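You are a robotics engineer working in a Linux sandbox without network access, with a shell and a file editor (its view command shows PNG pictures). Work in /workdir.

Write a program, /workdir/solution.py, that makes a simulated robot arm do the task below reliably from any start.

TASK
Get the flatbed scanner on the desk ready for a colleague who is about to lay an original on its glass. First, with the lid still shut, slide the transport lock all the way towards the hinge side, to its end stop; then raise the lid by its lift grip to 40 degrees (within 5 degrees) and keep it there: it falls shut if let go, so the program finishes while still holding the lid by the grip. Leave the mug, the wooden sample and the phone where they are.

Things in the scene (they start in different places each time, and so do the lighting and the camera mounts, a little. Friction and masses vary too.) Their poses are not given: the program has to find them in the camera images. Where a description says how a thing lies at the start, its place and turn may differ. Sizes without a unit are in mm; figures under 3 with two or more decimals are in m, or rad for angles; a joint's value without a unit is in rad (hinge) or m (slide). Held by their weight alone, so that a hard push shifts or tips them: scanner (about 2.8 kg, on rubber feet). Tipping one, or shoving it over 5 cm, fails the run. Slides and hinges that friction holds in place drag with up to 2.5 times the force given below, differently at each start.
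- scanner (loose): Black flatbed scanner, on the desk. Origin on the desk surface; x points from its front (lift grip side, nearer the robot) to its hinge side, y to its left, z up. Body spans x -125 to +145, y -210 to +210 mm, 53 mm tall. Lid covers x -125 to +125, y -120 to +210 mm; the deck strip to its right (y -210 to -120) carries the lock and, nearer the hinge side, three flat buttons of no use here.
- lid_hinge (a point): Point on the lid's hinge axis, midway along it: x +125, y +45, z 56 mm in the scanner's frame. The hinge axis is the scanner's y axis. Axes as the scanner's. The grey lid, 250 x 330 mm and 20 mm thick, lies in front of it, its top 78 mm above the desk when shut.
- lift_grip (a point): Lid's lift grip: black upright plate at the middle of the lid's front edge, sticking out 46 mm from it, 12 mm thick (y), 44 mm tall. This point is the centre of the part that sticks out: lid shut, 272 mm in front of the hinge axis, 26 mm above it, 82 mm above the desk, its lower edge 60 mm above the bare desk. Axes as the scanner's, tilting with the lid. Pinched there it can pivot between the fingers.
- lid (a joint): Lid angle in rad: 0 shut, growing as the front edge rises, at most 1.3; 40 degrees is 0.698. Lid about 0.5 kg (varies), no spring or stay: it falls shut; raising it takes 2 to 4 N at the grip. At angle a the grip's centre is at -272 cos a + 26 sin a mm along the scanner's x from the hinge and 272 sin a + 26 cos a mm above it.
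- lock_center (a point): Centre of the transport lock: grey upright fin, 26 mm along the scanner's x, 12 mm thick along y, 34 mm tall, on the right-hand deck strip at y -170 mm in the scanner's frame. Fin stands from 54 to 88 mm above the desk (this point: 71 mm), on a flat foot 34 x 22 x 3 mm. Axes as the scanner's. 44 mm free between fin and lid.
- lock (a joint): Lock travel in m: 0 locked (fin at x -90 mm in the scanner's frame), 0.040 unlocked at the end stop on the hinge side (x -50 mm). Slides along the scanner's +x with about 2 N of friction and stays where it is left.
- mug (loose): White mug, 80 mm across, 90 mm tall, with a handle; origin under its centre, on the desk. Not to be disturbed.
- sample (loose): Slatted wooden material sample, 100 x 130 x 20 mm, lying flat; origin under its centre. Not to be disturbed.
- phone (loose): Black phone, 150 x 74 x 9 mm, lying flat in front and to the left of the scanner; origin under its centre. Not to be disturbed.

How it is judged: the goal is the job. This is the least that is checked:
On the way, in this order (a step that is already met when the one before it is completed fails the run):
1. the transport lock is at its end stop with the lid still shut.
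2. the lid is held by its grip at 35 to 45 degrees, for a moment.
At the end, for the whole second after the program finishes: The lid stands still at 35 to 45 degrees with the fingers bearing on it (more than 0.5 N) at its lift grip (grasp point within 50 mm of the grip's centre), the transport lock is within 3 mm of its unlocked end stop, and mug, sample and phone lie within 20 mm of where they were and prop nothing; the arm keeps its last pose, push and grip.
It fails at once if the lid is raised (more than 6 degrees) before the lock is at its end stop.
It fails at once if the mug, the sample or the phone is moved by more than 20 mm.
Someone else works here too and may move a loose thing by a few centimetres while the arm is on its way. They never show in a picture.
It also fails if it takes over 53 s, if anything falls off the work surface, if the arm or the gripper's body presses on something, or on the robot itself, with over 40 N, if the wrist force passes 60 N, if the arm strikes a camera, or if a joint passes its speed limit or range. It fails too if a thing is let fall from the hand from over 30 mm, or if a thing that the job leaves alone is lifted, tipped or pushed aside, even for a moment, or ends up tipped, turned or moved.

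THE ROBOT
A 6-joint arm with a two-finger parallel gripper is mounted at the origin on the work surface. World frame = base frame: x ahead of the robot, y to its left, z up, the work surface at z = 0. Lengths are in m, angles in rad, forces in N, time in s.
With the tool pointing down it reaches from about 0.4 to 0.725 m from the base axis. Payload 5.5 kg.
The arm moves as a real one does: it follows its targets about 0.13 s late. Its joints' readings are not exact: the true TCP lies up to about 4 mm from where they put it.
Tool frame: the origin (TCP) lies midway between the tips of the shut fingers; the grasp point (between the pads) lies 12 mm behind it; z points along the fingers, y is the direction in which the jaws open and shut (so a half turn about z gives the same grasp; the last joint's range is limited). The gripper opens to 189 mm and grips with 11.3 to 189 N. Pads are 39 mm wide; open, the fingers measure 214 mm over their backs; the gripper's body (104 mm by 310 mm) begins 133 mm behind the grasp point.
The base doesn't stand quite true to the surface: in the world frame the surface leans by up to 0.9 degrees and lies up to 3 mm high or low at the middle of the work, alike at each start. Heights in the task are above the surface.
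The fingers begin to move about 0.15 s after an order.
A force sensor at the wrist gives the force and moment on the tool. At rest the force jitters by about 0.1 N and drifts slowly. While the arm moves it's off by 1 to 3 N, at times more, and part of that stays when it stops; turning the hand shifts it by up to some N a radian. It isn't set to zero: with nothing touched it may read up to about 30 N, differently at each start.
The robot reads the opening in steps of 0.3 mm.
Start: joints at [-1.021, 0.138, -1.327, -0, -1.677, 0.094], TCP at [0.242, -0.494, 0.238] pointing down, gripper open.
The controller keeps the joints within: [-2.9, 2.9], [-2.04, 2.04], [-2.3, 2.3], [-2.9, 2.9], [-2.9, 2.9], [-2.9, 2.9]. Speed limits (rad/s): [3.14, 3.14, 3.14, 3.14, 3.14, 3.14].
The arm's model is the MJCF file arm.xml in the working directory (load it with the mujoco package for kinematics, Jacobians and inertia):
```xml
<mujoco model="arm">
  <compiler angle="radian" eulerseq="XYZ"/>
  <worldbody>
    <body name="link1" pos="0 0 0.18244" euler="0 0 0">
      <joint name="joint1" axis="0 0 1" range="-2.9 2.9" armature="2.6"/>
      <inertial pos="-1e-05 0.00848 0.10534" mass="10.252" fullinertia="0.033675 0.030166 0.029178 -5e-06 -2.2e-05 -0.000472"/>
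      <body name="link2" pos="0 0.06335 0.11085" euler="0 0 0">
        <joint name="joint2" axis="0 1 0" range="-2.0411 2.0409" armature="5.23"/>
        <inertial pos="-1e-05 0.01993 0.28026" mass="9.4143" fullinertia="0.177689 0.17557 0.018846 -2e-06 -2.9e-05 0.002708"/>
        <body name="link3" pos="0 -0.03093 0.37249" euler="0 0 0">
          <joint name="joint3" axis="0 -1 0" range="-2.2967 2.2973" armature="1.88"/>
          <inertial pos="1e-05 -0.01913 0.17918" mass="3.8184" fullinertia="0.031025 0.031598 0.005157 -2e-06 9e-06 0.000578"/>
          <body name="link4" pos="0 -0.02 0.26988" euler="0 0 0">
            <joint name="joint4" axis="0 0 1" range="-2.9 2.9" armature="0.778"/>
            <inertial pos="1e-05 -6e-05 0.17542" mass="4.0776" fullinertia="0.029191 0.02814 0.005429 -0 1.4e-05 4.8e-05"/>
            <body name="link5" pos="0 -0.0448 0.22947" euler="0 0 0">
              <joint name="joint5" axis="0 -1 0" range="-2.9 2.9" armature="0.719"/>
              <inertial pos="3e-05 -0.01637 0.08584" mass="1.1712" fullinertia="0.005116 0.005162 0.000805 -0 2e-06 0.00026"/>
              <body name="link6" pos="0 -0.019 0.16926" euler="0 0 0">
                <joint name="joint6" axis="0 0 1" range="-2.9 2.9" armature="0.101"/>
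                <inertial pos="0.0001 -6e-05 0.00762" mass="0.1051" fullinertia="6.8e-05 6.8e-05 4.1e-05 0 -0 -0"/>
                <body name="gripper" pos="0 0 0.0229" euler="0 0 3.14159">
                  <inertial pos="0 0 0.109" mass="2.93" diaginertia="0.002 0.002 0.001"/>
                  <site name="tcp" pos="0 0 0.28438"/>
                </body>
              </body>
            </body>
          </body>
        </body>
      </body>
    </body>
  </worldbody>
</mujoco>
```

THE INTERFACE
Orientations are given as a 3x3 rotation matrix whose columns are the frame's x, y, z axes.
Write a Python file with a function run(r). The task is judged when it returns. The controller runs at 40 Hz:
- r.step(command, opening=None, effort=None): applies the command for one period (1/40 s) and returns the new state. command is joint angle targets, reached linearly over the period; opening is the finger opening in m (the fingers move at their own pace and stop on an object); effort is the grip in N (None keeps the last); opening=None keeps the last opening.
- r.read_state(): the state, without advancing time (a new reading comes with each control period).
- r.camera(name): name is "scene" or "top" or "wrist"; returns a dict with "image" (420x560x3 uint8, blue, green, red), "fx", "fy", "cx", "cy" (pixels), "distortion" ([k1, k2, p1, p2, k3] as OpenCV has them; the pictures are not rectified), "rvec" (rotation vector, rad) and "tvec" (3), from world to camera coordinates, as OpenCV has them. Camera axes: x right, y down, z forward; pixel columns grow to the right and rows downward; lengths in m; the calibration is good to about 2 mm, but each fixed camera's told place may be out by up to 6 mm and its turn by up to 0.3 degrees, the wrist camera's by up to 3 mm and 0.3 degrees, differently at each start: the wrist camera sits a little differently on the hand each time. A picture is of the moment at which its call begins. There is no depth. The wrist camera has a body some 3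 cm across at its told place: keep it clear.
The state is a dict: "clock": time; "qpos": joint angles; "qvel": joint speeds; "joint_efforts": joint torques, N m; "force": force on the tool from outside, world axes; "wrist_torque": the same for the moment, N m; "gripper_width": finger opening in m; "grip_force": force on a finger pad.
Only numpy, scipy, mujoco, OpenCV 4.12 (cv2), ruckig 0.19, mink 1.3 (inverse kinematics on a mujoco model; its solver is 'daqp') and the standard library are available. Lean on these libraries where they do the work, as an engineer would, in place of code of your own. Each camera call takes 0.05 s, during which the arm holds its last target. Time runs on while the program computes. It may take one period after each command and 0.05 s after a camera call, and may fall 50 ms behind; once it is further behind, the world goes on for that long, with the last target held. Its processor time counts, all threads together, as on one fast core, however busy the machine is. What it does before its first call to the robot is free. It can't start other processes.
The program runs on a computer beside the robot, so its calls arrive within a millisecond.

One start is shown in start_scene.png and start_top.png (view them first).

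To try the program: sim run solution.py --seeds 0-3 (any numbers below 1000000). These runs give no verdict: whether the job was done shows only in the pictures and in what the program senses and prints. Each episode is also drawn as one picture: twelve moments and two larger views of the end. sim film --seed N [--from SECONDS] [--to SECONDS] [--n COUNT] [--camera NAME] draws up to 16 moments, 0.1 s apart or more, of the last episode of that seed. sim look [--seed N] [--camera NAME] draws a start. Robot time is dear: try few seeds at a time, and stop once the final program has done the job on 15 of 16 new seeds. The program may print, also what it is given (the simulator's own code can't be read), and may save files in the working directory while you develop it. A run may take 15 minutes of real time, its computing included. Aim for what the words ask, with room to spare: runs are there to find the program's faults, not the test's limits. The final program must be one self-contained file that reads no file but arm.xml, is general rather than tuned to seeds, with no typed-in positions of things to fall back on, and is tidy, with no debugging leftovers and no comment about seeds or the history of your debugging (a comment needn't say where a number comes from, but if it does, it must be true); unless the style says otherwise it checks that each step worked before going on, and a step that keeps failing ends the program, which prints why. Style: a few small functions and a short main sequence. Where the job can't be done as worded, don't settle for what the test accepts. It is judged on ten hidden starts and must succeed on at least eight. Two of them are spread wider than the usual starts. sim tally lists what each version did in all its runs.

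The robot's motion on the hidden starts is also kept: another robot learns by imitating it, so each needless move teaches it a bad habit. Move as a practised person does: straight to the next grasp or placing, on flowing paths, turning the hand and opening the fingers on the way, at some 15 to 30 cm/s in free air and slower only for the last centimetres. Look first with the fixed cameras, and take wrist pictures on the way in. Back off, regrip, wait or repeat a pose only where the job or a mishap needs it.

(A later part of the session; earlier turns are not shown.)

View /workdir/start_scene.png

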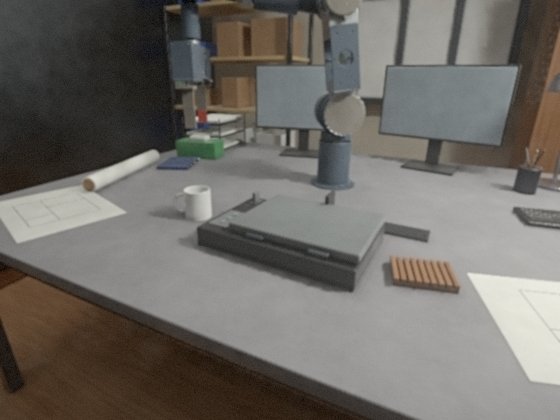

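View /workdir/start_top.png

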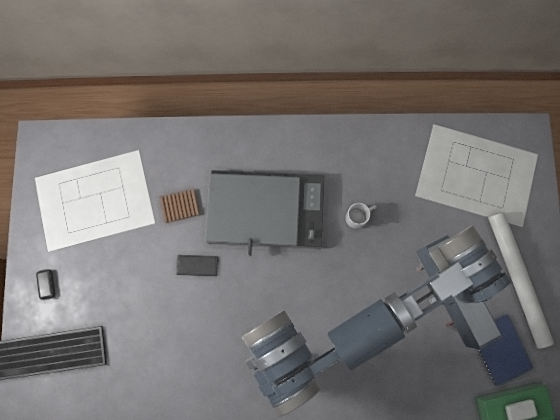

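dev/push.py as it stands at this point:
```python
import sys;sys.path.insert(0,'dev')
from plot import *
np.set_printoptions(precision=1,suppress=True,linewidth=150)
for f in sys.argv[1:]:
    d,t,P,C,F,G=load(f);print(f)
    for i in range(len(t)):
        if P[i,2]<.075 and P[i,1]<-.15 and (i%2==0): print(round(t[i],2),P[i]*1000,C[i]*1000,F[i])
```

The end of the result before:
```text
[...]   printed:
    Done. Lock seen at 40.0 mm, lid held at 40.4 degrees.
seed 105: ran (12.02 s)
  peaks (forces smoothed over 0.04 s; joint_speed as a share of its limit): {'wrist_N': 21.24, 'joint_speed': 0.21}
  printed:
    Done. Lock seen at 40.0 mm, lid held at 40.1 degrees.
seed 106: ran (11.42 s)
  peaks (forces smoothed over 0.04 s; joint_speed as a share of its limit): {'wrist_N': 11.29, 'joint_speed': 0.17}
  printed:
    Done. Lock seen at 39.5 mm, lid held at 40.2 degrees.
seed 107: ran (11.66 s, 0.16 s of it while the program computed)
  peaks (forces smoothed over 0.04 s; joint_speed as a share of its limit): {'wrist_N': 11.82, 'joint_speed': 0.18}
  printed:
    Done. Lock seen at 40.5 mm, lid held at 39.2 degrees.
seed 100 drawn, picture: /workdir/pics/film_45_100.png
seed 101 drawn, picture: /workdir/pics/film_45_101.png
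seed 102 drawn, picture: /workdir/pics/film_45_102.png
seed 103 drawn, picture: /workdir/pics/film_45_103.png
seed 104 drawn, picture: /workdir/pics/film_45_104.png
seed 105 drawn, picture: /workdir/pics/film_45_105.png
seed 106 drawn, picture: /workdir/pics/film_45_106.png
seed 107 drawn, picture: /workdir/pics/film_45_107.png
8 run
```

```bash
cd /workdir; python3 - <<'E'
import cv2,numpy as np
ims=[cv2.resize(cv2.imread(f'pics/film_45_{s}.png')[675:],None,fx=.75,fy=.75,interpolation=cv2.INTER_AREA) for s in range(100,108)]
cv2.imwrite('pics/z.png',np.vstack([np.hstack(ims[i:i+2]) for i in range(0,8,2)]))
E
mv data/r_* old/; cat solution.py dev/tail.py > dev/logged.py; sim run dev/logged.py --seeds 102; python3 dev/plot.py data/r_*; python3 dev/push.py data/r_* | tail -32
```

View /workdir/pics/z.png

View /workdir/pics/plot.png

```text
seed 102: ran (13.46 s, 0.06 s of it while the program computed)
  peaks (forces smoothed over 0.04 s; joint_speed as a share of its limit): {'wrist_N': 22.85, 'joint_speed': 0.2}
  printed:
    look 1.98 [577.7, 117.9, -0.5, 90.9] 1.5 cpu 0.042
    look 2.38 [576.1, 117.1, 0.7, 104.2] 2.0 cpu 0.072
    look 6.21 [579.1, 116.9, -0.2, 99.7] 39.5 cpu 0.046
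    look 6.66 [580.3, 117.1, -0.1, 100.4] 40.0 cpu 0.05
    Done. Lock seen at 40.0 mm, lid held at 40.0 degrees.
    data/r_24257_578_118.pkl
seed 102 drawn, picture: /workdir/pics/film_46_102.png
1 run
3.98 [-116.3 -169.8   69.1] [-108.8 -170.    69.5] [-5.  -2.5  3.7]
4.03 [-113.8 -169.8   69.1] [-106.4 -170.    69.2] [-4.8 -3.5  5. ]
4.08 [-111.1 -169.9   69. ] [-103.9 -170.    68.9] [-5.1 -2.9  6. ]
4.13 [-108.3 -169.9   68.9] [-101.4 -170.    68.6] [-4.6 -2.8  5.6]
4.18 [-105.7 -169.9   68.7] [ -98.9 -170.    68.2] [-5.  -2.2  5.8]
4.23 [-103.2 -169.9   68.4] [ -96.4 -170.    67.9] [-4.9 -2.   5.5]
4.28 [-100.7 -169.9   68.1] [ -94.  -170.    67.6] [-4.6 -2.3  5.8]
4.33 [ -98.2 -169.9   67.8] [ -91.5 -170.    67.3] [-4.7 -2.3  5.5]
4.38 [ -95.8 -169.9   67.4] [ -89.2 -170.    67. ] [-4.1 -2.5  5.4]
4.43 [ -93.3 -169.9   67.1] [ -87.1 -170.    66.8] [-4.8 -3.1  5.2]
4.48 [ -91.  -169.9   66.9] [ -85.4 -170.    66.6] [-4.3 -2.8  5.3]
4.53 [ -88.8 -169.9   66.6] [ -84.2 -170.    66.4] [-4.5 -2.6  5.4]
4.58 [ -87.  -169.9   66.4] [ -83.4 -170.    66.3] [-4.7 -2.1  5. ]
4.63 [ -85.5 -169.9   66.3] [ -82.8 -170.    66.2] [-4.5 -2.7  5.3]
4.68 [ -84.4 -169.9   66.2] [ -82.4 -170.    66.2] [-4.2 -2.2  5.2]
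4.73 [ -83.5 -169.9   66.2] [ -82.  -170.    66.1] [-4.4 -2.7  5.6]
4.78 [ -82.9 -169.9   66.1] [ -81.6 -170.    66.1] [-4.6 -2.4  5.3]
4.83 [ -82.5 -169.9   66.1] [ -81.2 -170.    66. ] [-4.6 -2.7  4.9]
4.88 [ -82.  -169.9   66. ] [ -80.8 -170.    66. ] [-4.7 -2.3  5.4]
4.93 [ -81.6 -169.9   66. ] [ -80.4 -170.    65.9] [-4.5 -2.6  5.8]
4.98 [ -81.1 -169.9   66. ] [ -80.  -170.    65.9] [-4.5 -2.6  5.4]
5.03 [ -80.7 -169.9   65.9] [ -79.6 -170.    65.8] [-4.8 -2.6  5.5]
5.08 [ -80.6 -170.    65.8] [ -80.7 -169.9   65.9] [-14.7  -1.9  13.8]
5.13 [ -80.5 -170.    65.8] [ -80.9 -169.9   65.9] [-16.5  -1.8  16.4]
5.18 [ -80.5 -170.    65.8] [ -81.6 -169.9   65.9] [-16.5  -2.   16.1]
5.23 [ -80.5 -170.    65.8] [ -83.  -169.9   65.9] [-16.5  -1.8  16.1]
5.28 [ -80.5 -170.    65.9] [ -85.1 -169.9   65.9] [-15.6  -1.9   6.5]
5.33 [ -80.2 -170.    66.7] [ -87.9 -169.9   66.2] [-4.5 -2.4 -4.1]
5.38 [ -80.4 -170.    67.4] [ -91.1 -169.9   67.2] [ 1.9 -2.5  0.3]
5.43 [ -82.  -169.8   68.2] [ -94.5 -169.9   69.9] [ 0.1 -2.2  0.4]
5.48 [ -84.4 -169.5   69.2] [ -97.8 -169.9   74.5] [-0.2 -2.2 -1.3]
5.53 [ -87.4 -169.1   71.3] [-101.  -169.9   81.1] [ 1.6 -0.8 -1.7]
```

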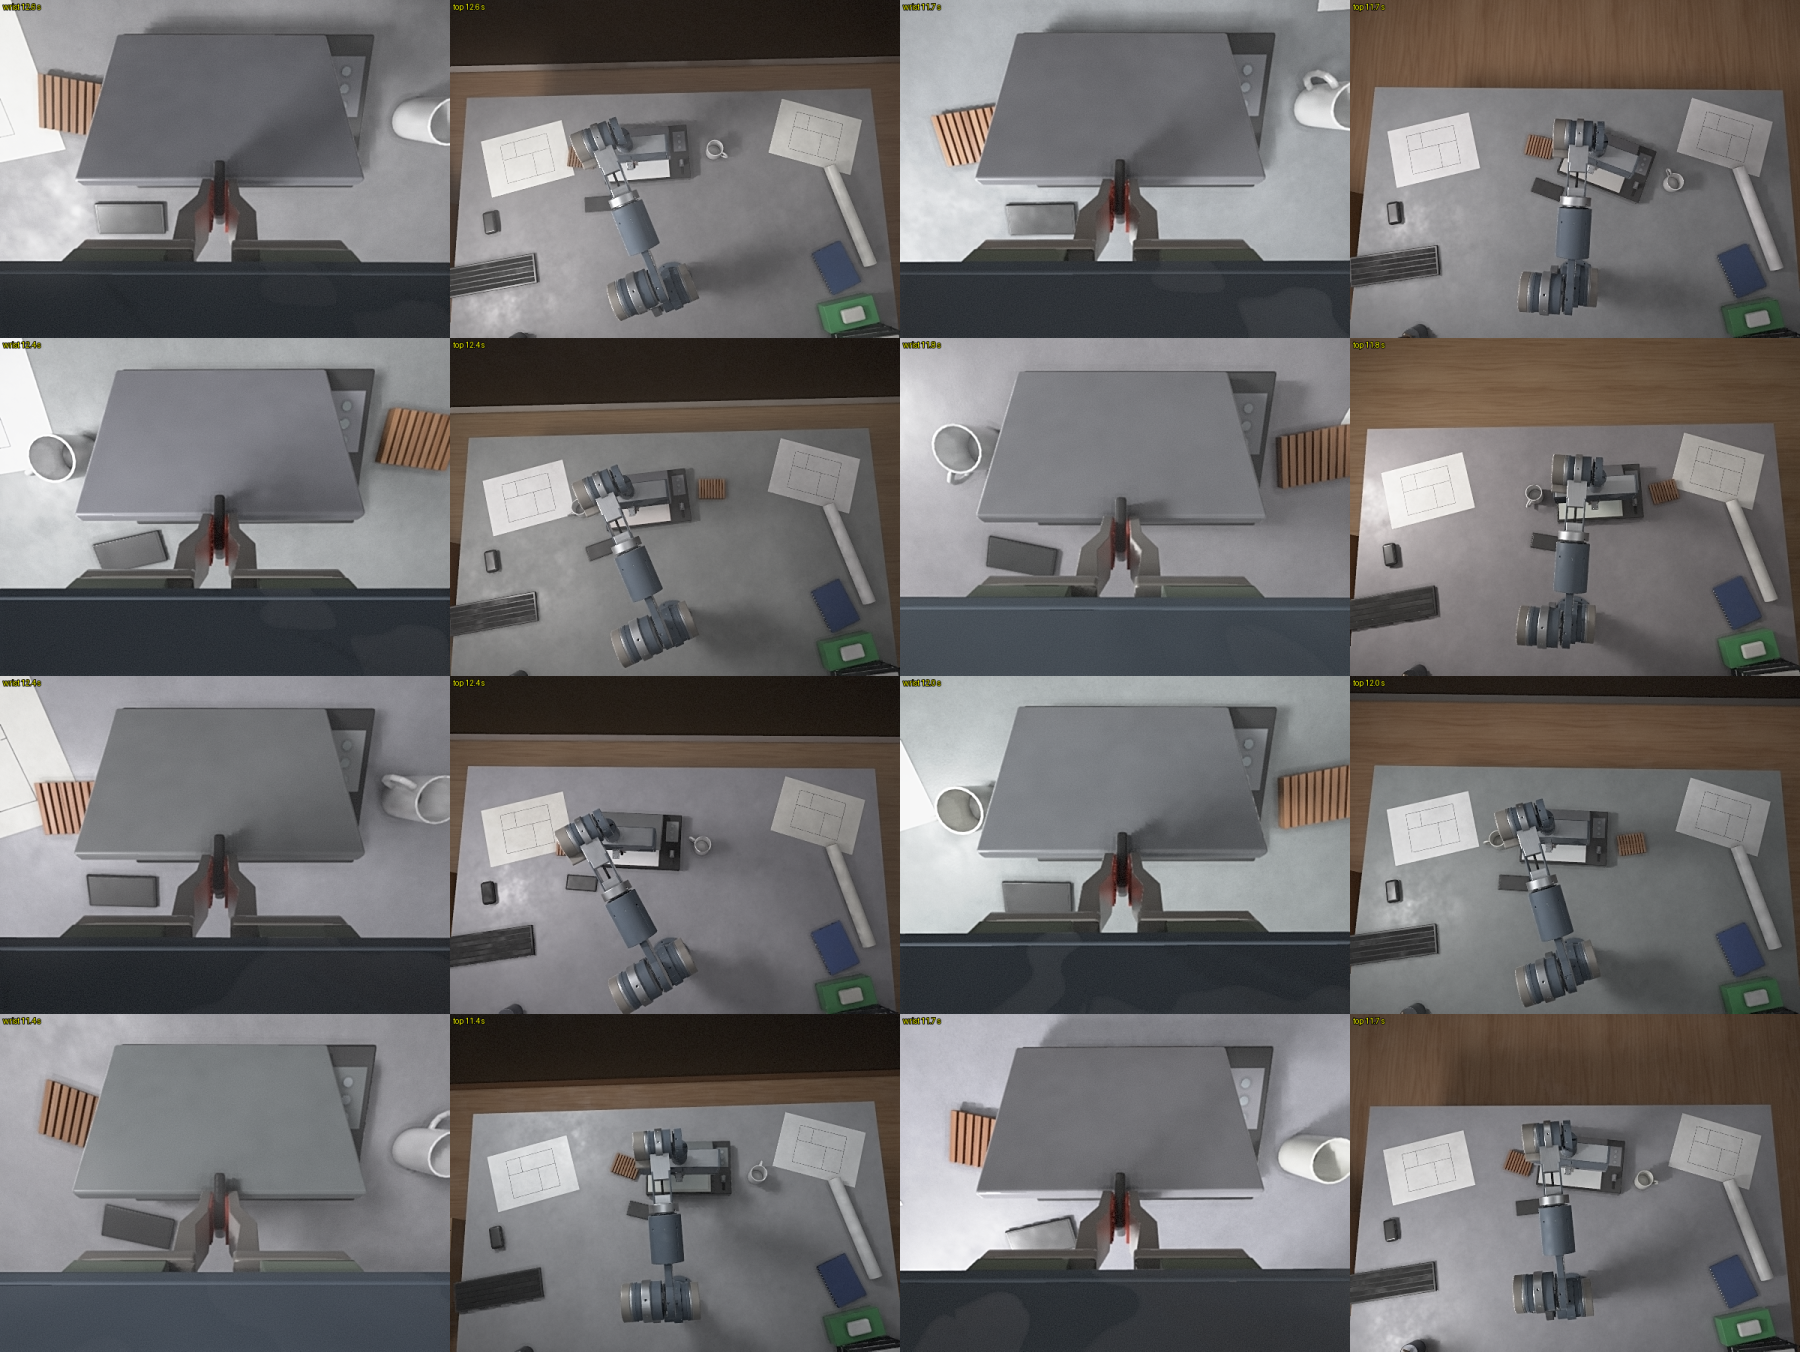

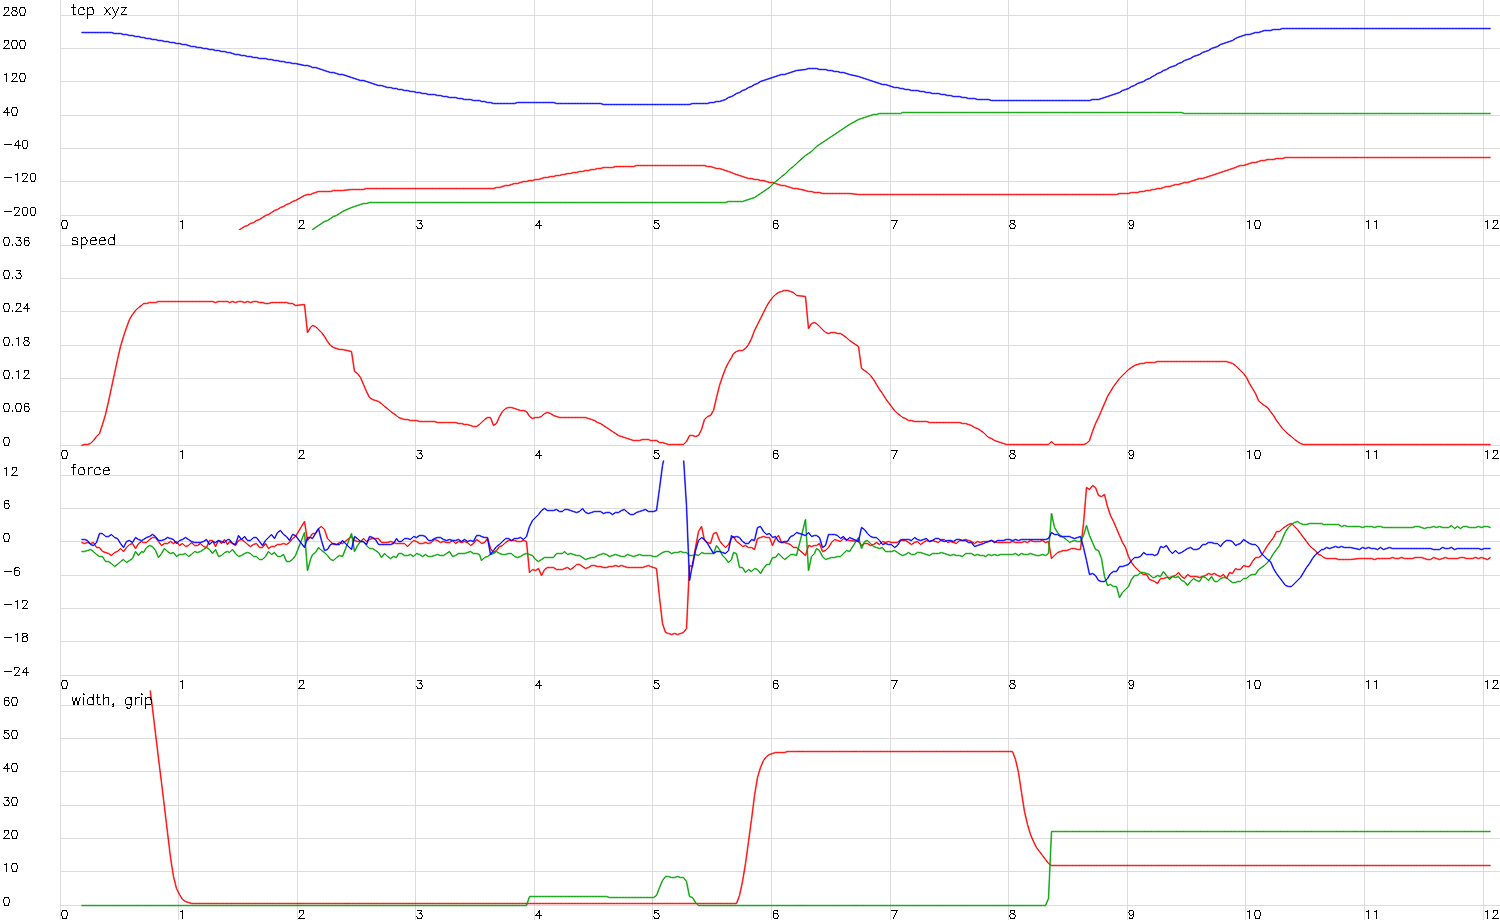

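```bash
cd /workdir; sim run solution.py --seeds 90108-90115 | tee dev/out.txt | grep -v drawn; python3 - <<'E'
import cv2,numpy as np,re
fs=re.findall(r'picture: (\S+)',open('dev/out.txt').read());print(fs[0])
ims=[cv2.resize(cv2.imread(f)[675:],None,fx=.75,fy=.75,interpolation=cv2.INTER_AREA) for f in fs]
cv2.imwrite('pics/z.png',np.vstack([np.hstack(ims[i:i+2]) for i in range(0,8,2)]))
import glob
fs=sorted(glob.glob('pics/film_45_*'))+fs
P=[np.hstack([cv2.imread(f)[60:200,:300],cv2.imread(f)[510:650,900:]]) for f in fs]
cv2.imwrite('pics/z2.png',np.vstack([np.hstack(P[i:i+2]) for i in range(0,16,2)]))
E
sim tally solution.py | tail -8
```

View /workdir/pics/z.png

View /workdir/pics/z2.png

```text
seed 90108: ran (11.91 s, 0.28 s of it while the program computed)
  peaks (forces smoothed over 0.04 s; joint_speed as a share of its limit): {'wrist_N': 15.26, 'joint_speed': 0.19}
  printed:
    Done. Lock seen at 40.0 mm, lid held at 39.6 degrees.
seed 90109: ran (12.0 s, 0.3 s of it while the program computed)
  peaks (forces smoothed over 0.04 s; joint_speed as a share of its limit): {'wrist_N': 20.31, 'joint_speed': 0.2}
  printed:
    Done. Lock seen at 40.0 mm, lid held at 39.2 degrees.
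seed 90110: ran (12.45 s, 0.28 s of it while the program computed)
  peaks (forces smoothed over 0.04 s; joint_speed as a share of its limit): {'wrist_N': 12.62, 'joint_speed': 0.23}
  printed:
    Done. Lock seen at 40.5 mm, lid held at 40.2 degrees.
seed 90111: ran (12.66 s, 0.26 s of it while the program computed)
  peaks (forces smoothed over 0.04 s; joint_speed as a share of its limit): {'wrist_N': 19.2, 'joint_speed': 0.22}
  printed:
    Done. Lock seen at 40.0 mm, lid held at 40.1 degrees.
seed 90112: ran (11.32 s)
  peaks (forces smoothed over 0.04 s; joint_speed as a share of its limit): {'wrist_N': 20.99, 'joint_speed': 0.19}
  printed:
    Done. Lock seen at 40.0 mm, lid held at 38.7 degrees.
seed 90113: ran (11.85 s)
  peaks (forces smoothed over 0.04 s; joint_speed as a share of its limit): {'wrist_N': 13.83, 'joint_speed': 0.18}
  printed:
    Done. Lock seen at 40.0 mm, lid held at 39.5 degrees.
seed 90114: ran (12.22 s)
  peaks (forces smoothed over 0.04 s; joint_speed as a share of its limit): {'wrist_N': 22.4, 'joint_speed': 0.2}
  printed:
    Done. Lock seen at 39.5 mm, lid held at 40.4 degrees.
seed 90115: ran (12.07 s)
  peaks (forces smoothed over 0.04 s; joint_speed as a share of its limit): {'wrist_N': 17.14, 'joint_speed': 0.19}
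  printed:
    Done. Lock seen at 39.5 mm, lid held at 39.5 degrees.
8 run
/workdir/pics/film_54_90108.png
version 12, dev/f2.py: 1 runs, on seeds 8; peak wrist force 66 N, highest fall 0 mm, largest shift of a thing to be left alone 0 mm
version 13, dev/f3.py: 1 runs, on seeds 9; peak wrist force 64 N, highest fall 0 mm, largest shift of a thing to be left alone 0 mm
version 14, dev/f4.py: 1 runs, on seeds 10; peak wrist force 19 N, highest fall 0 mm, largest shift of a thing to be left alone 0 mm
version 15, dev/f2.py: 1 runs, on seeds 8; peak wrist force 41 N, highest fall 0 mm, largest shift of a thing to be left alone 0 mm
version 16, dev/f3.py: 1 runs, on seeds 9; peak wrist force 51 N, highest fall 0 mm, largest shift of a thing to be left alone 0 mm
version 17, dev/logged.py: 2 runs, on seeds 6,11; peak wrist force 17 N, highest fall 0 mm, largest shift of a thing to be left alone 0 mm
version 18, solution.py as it stands: 16 runs, on seeds 100-107,90108-90115; peak wrist force 24 N, highest fall 0 mm, largest shift of a thing to be left alone 0 mm
version 19, dev/logged.py: 1 runs, on seeds 102; peak wrist force 23 N, highest fall 0 mm, largest shift of a thing to be left alone 0 mm
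```

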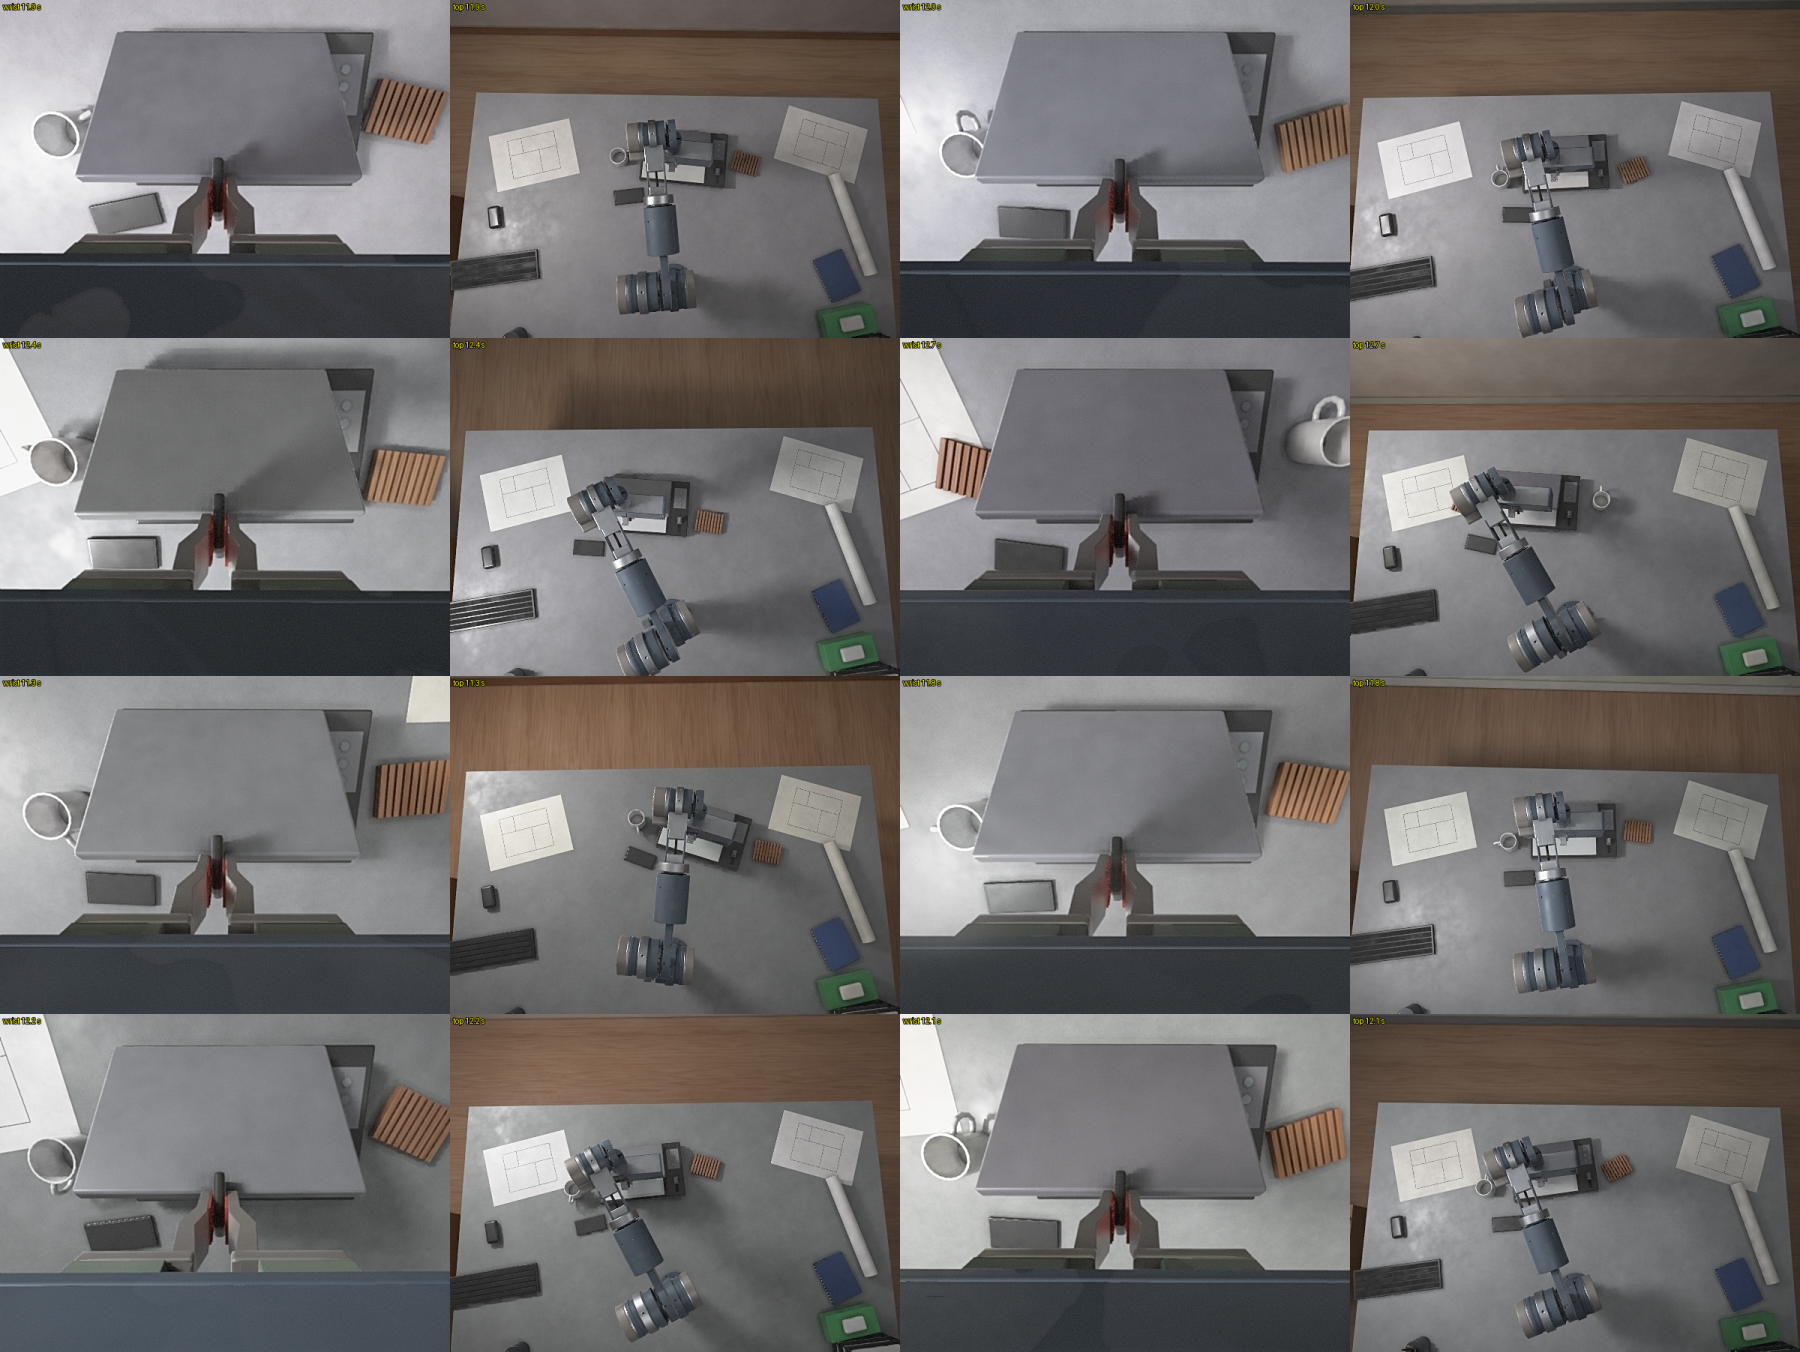

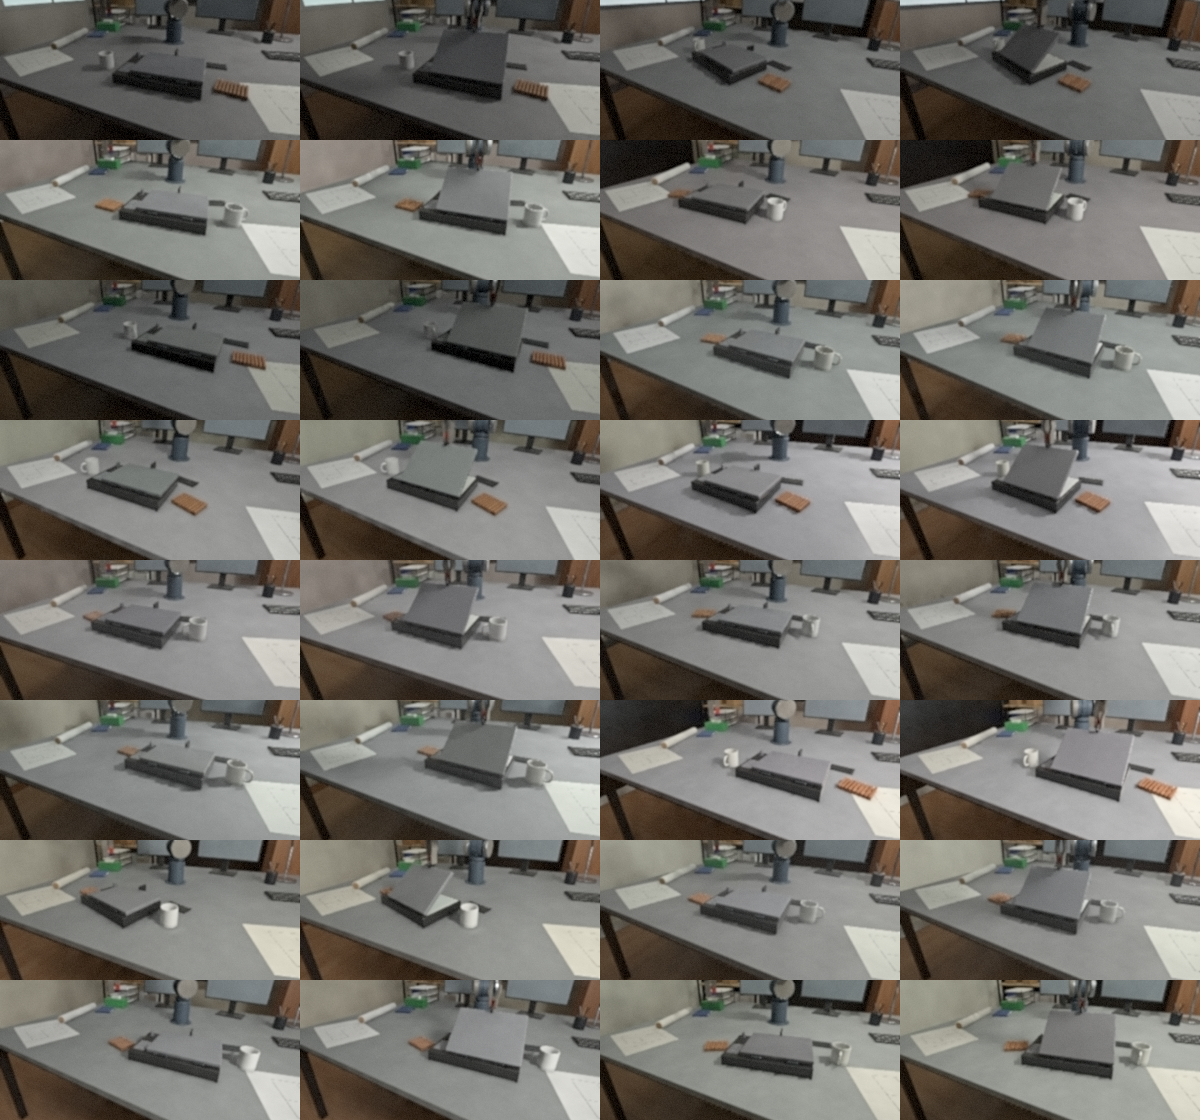

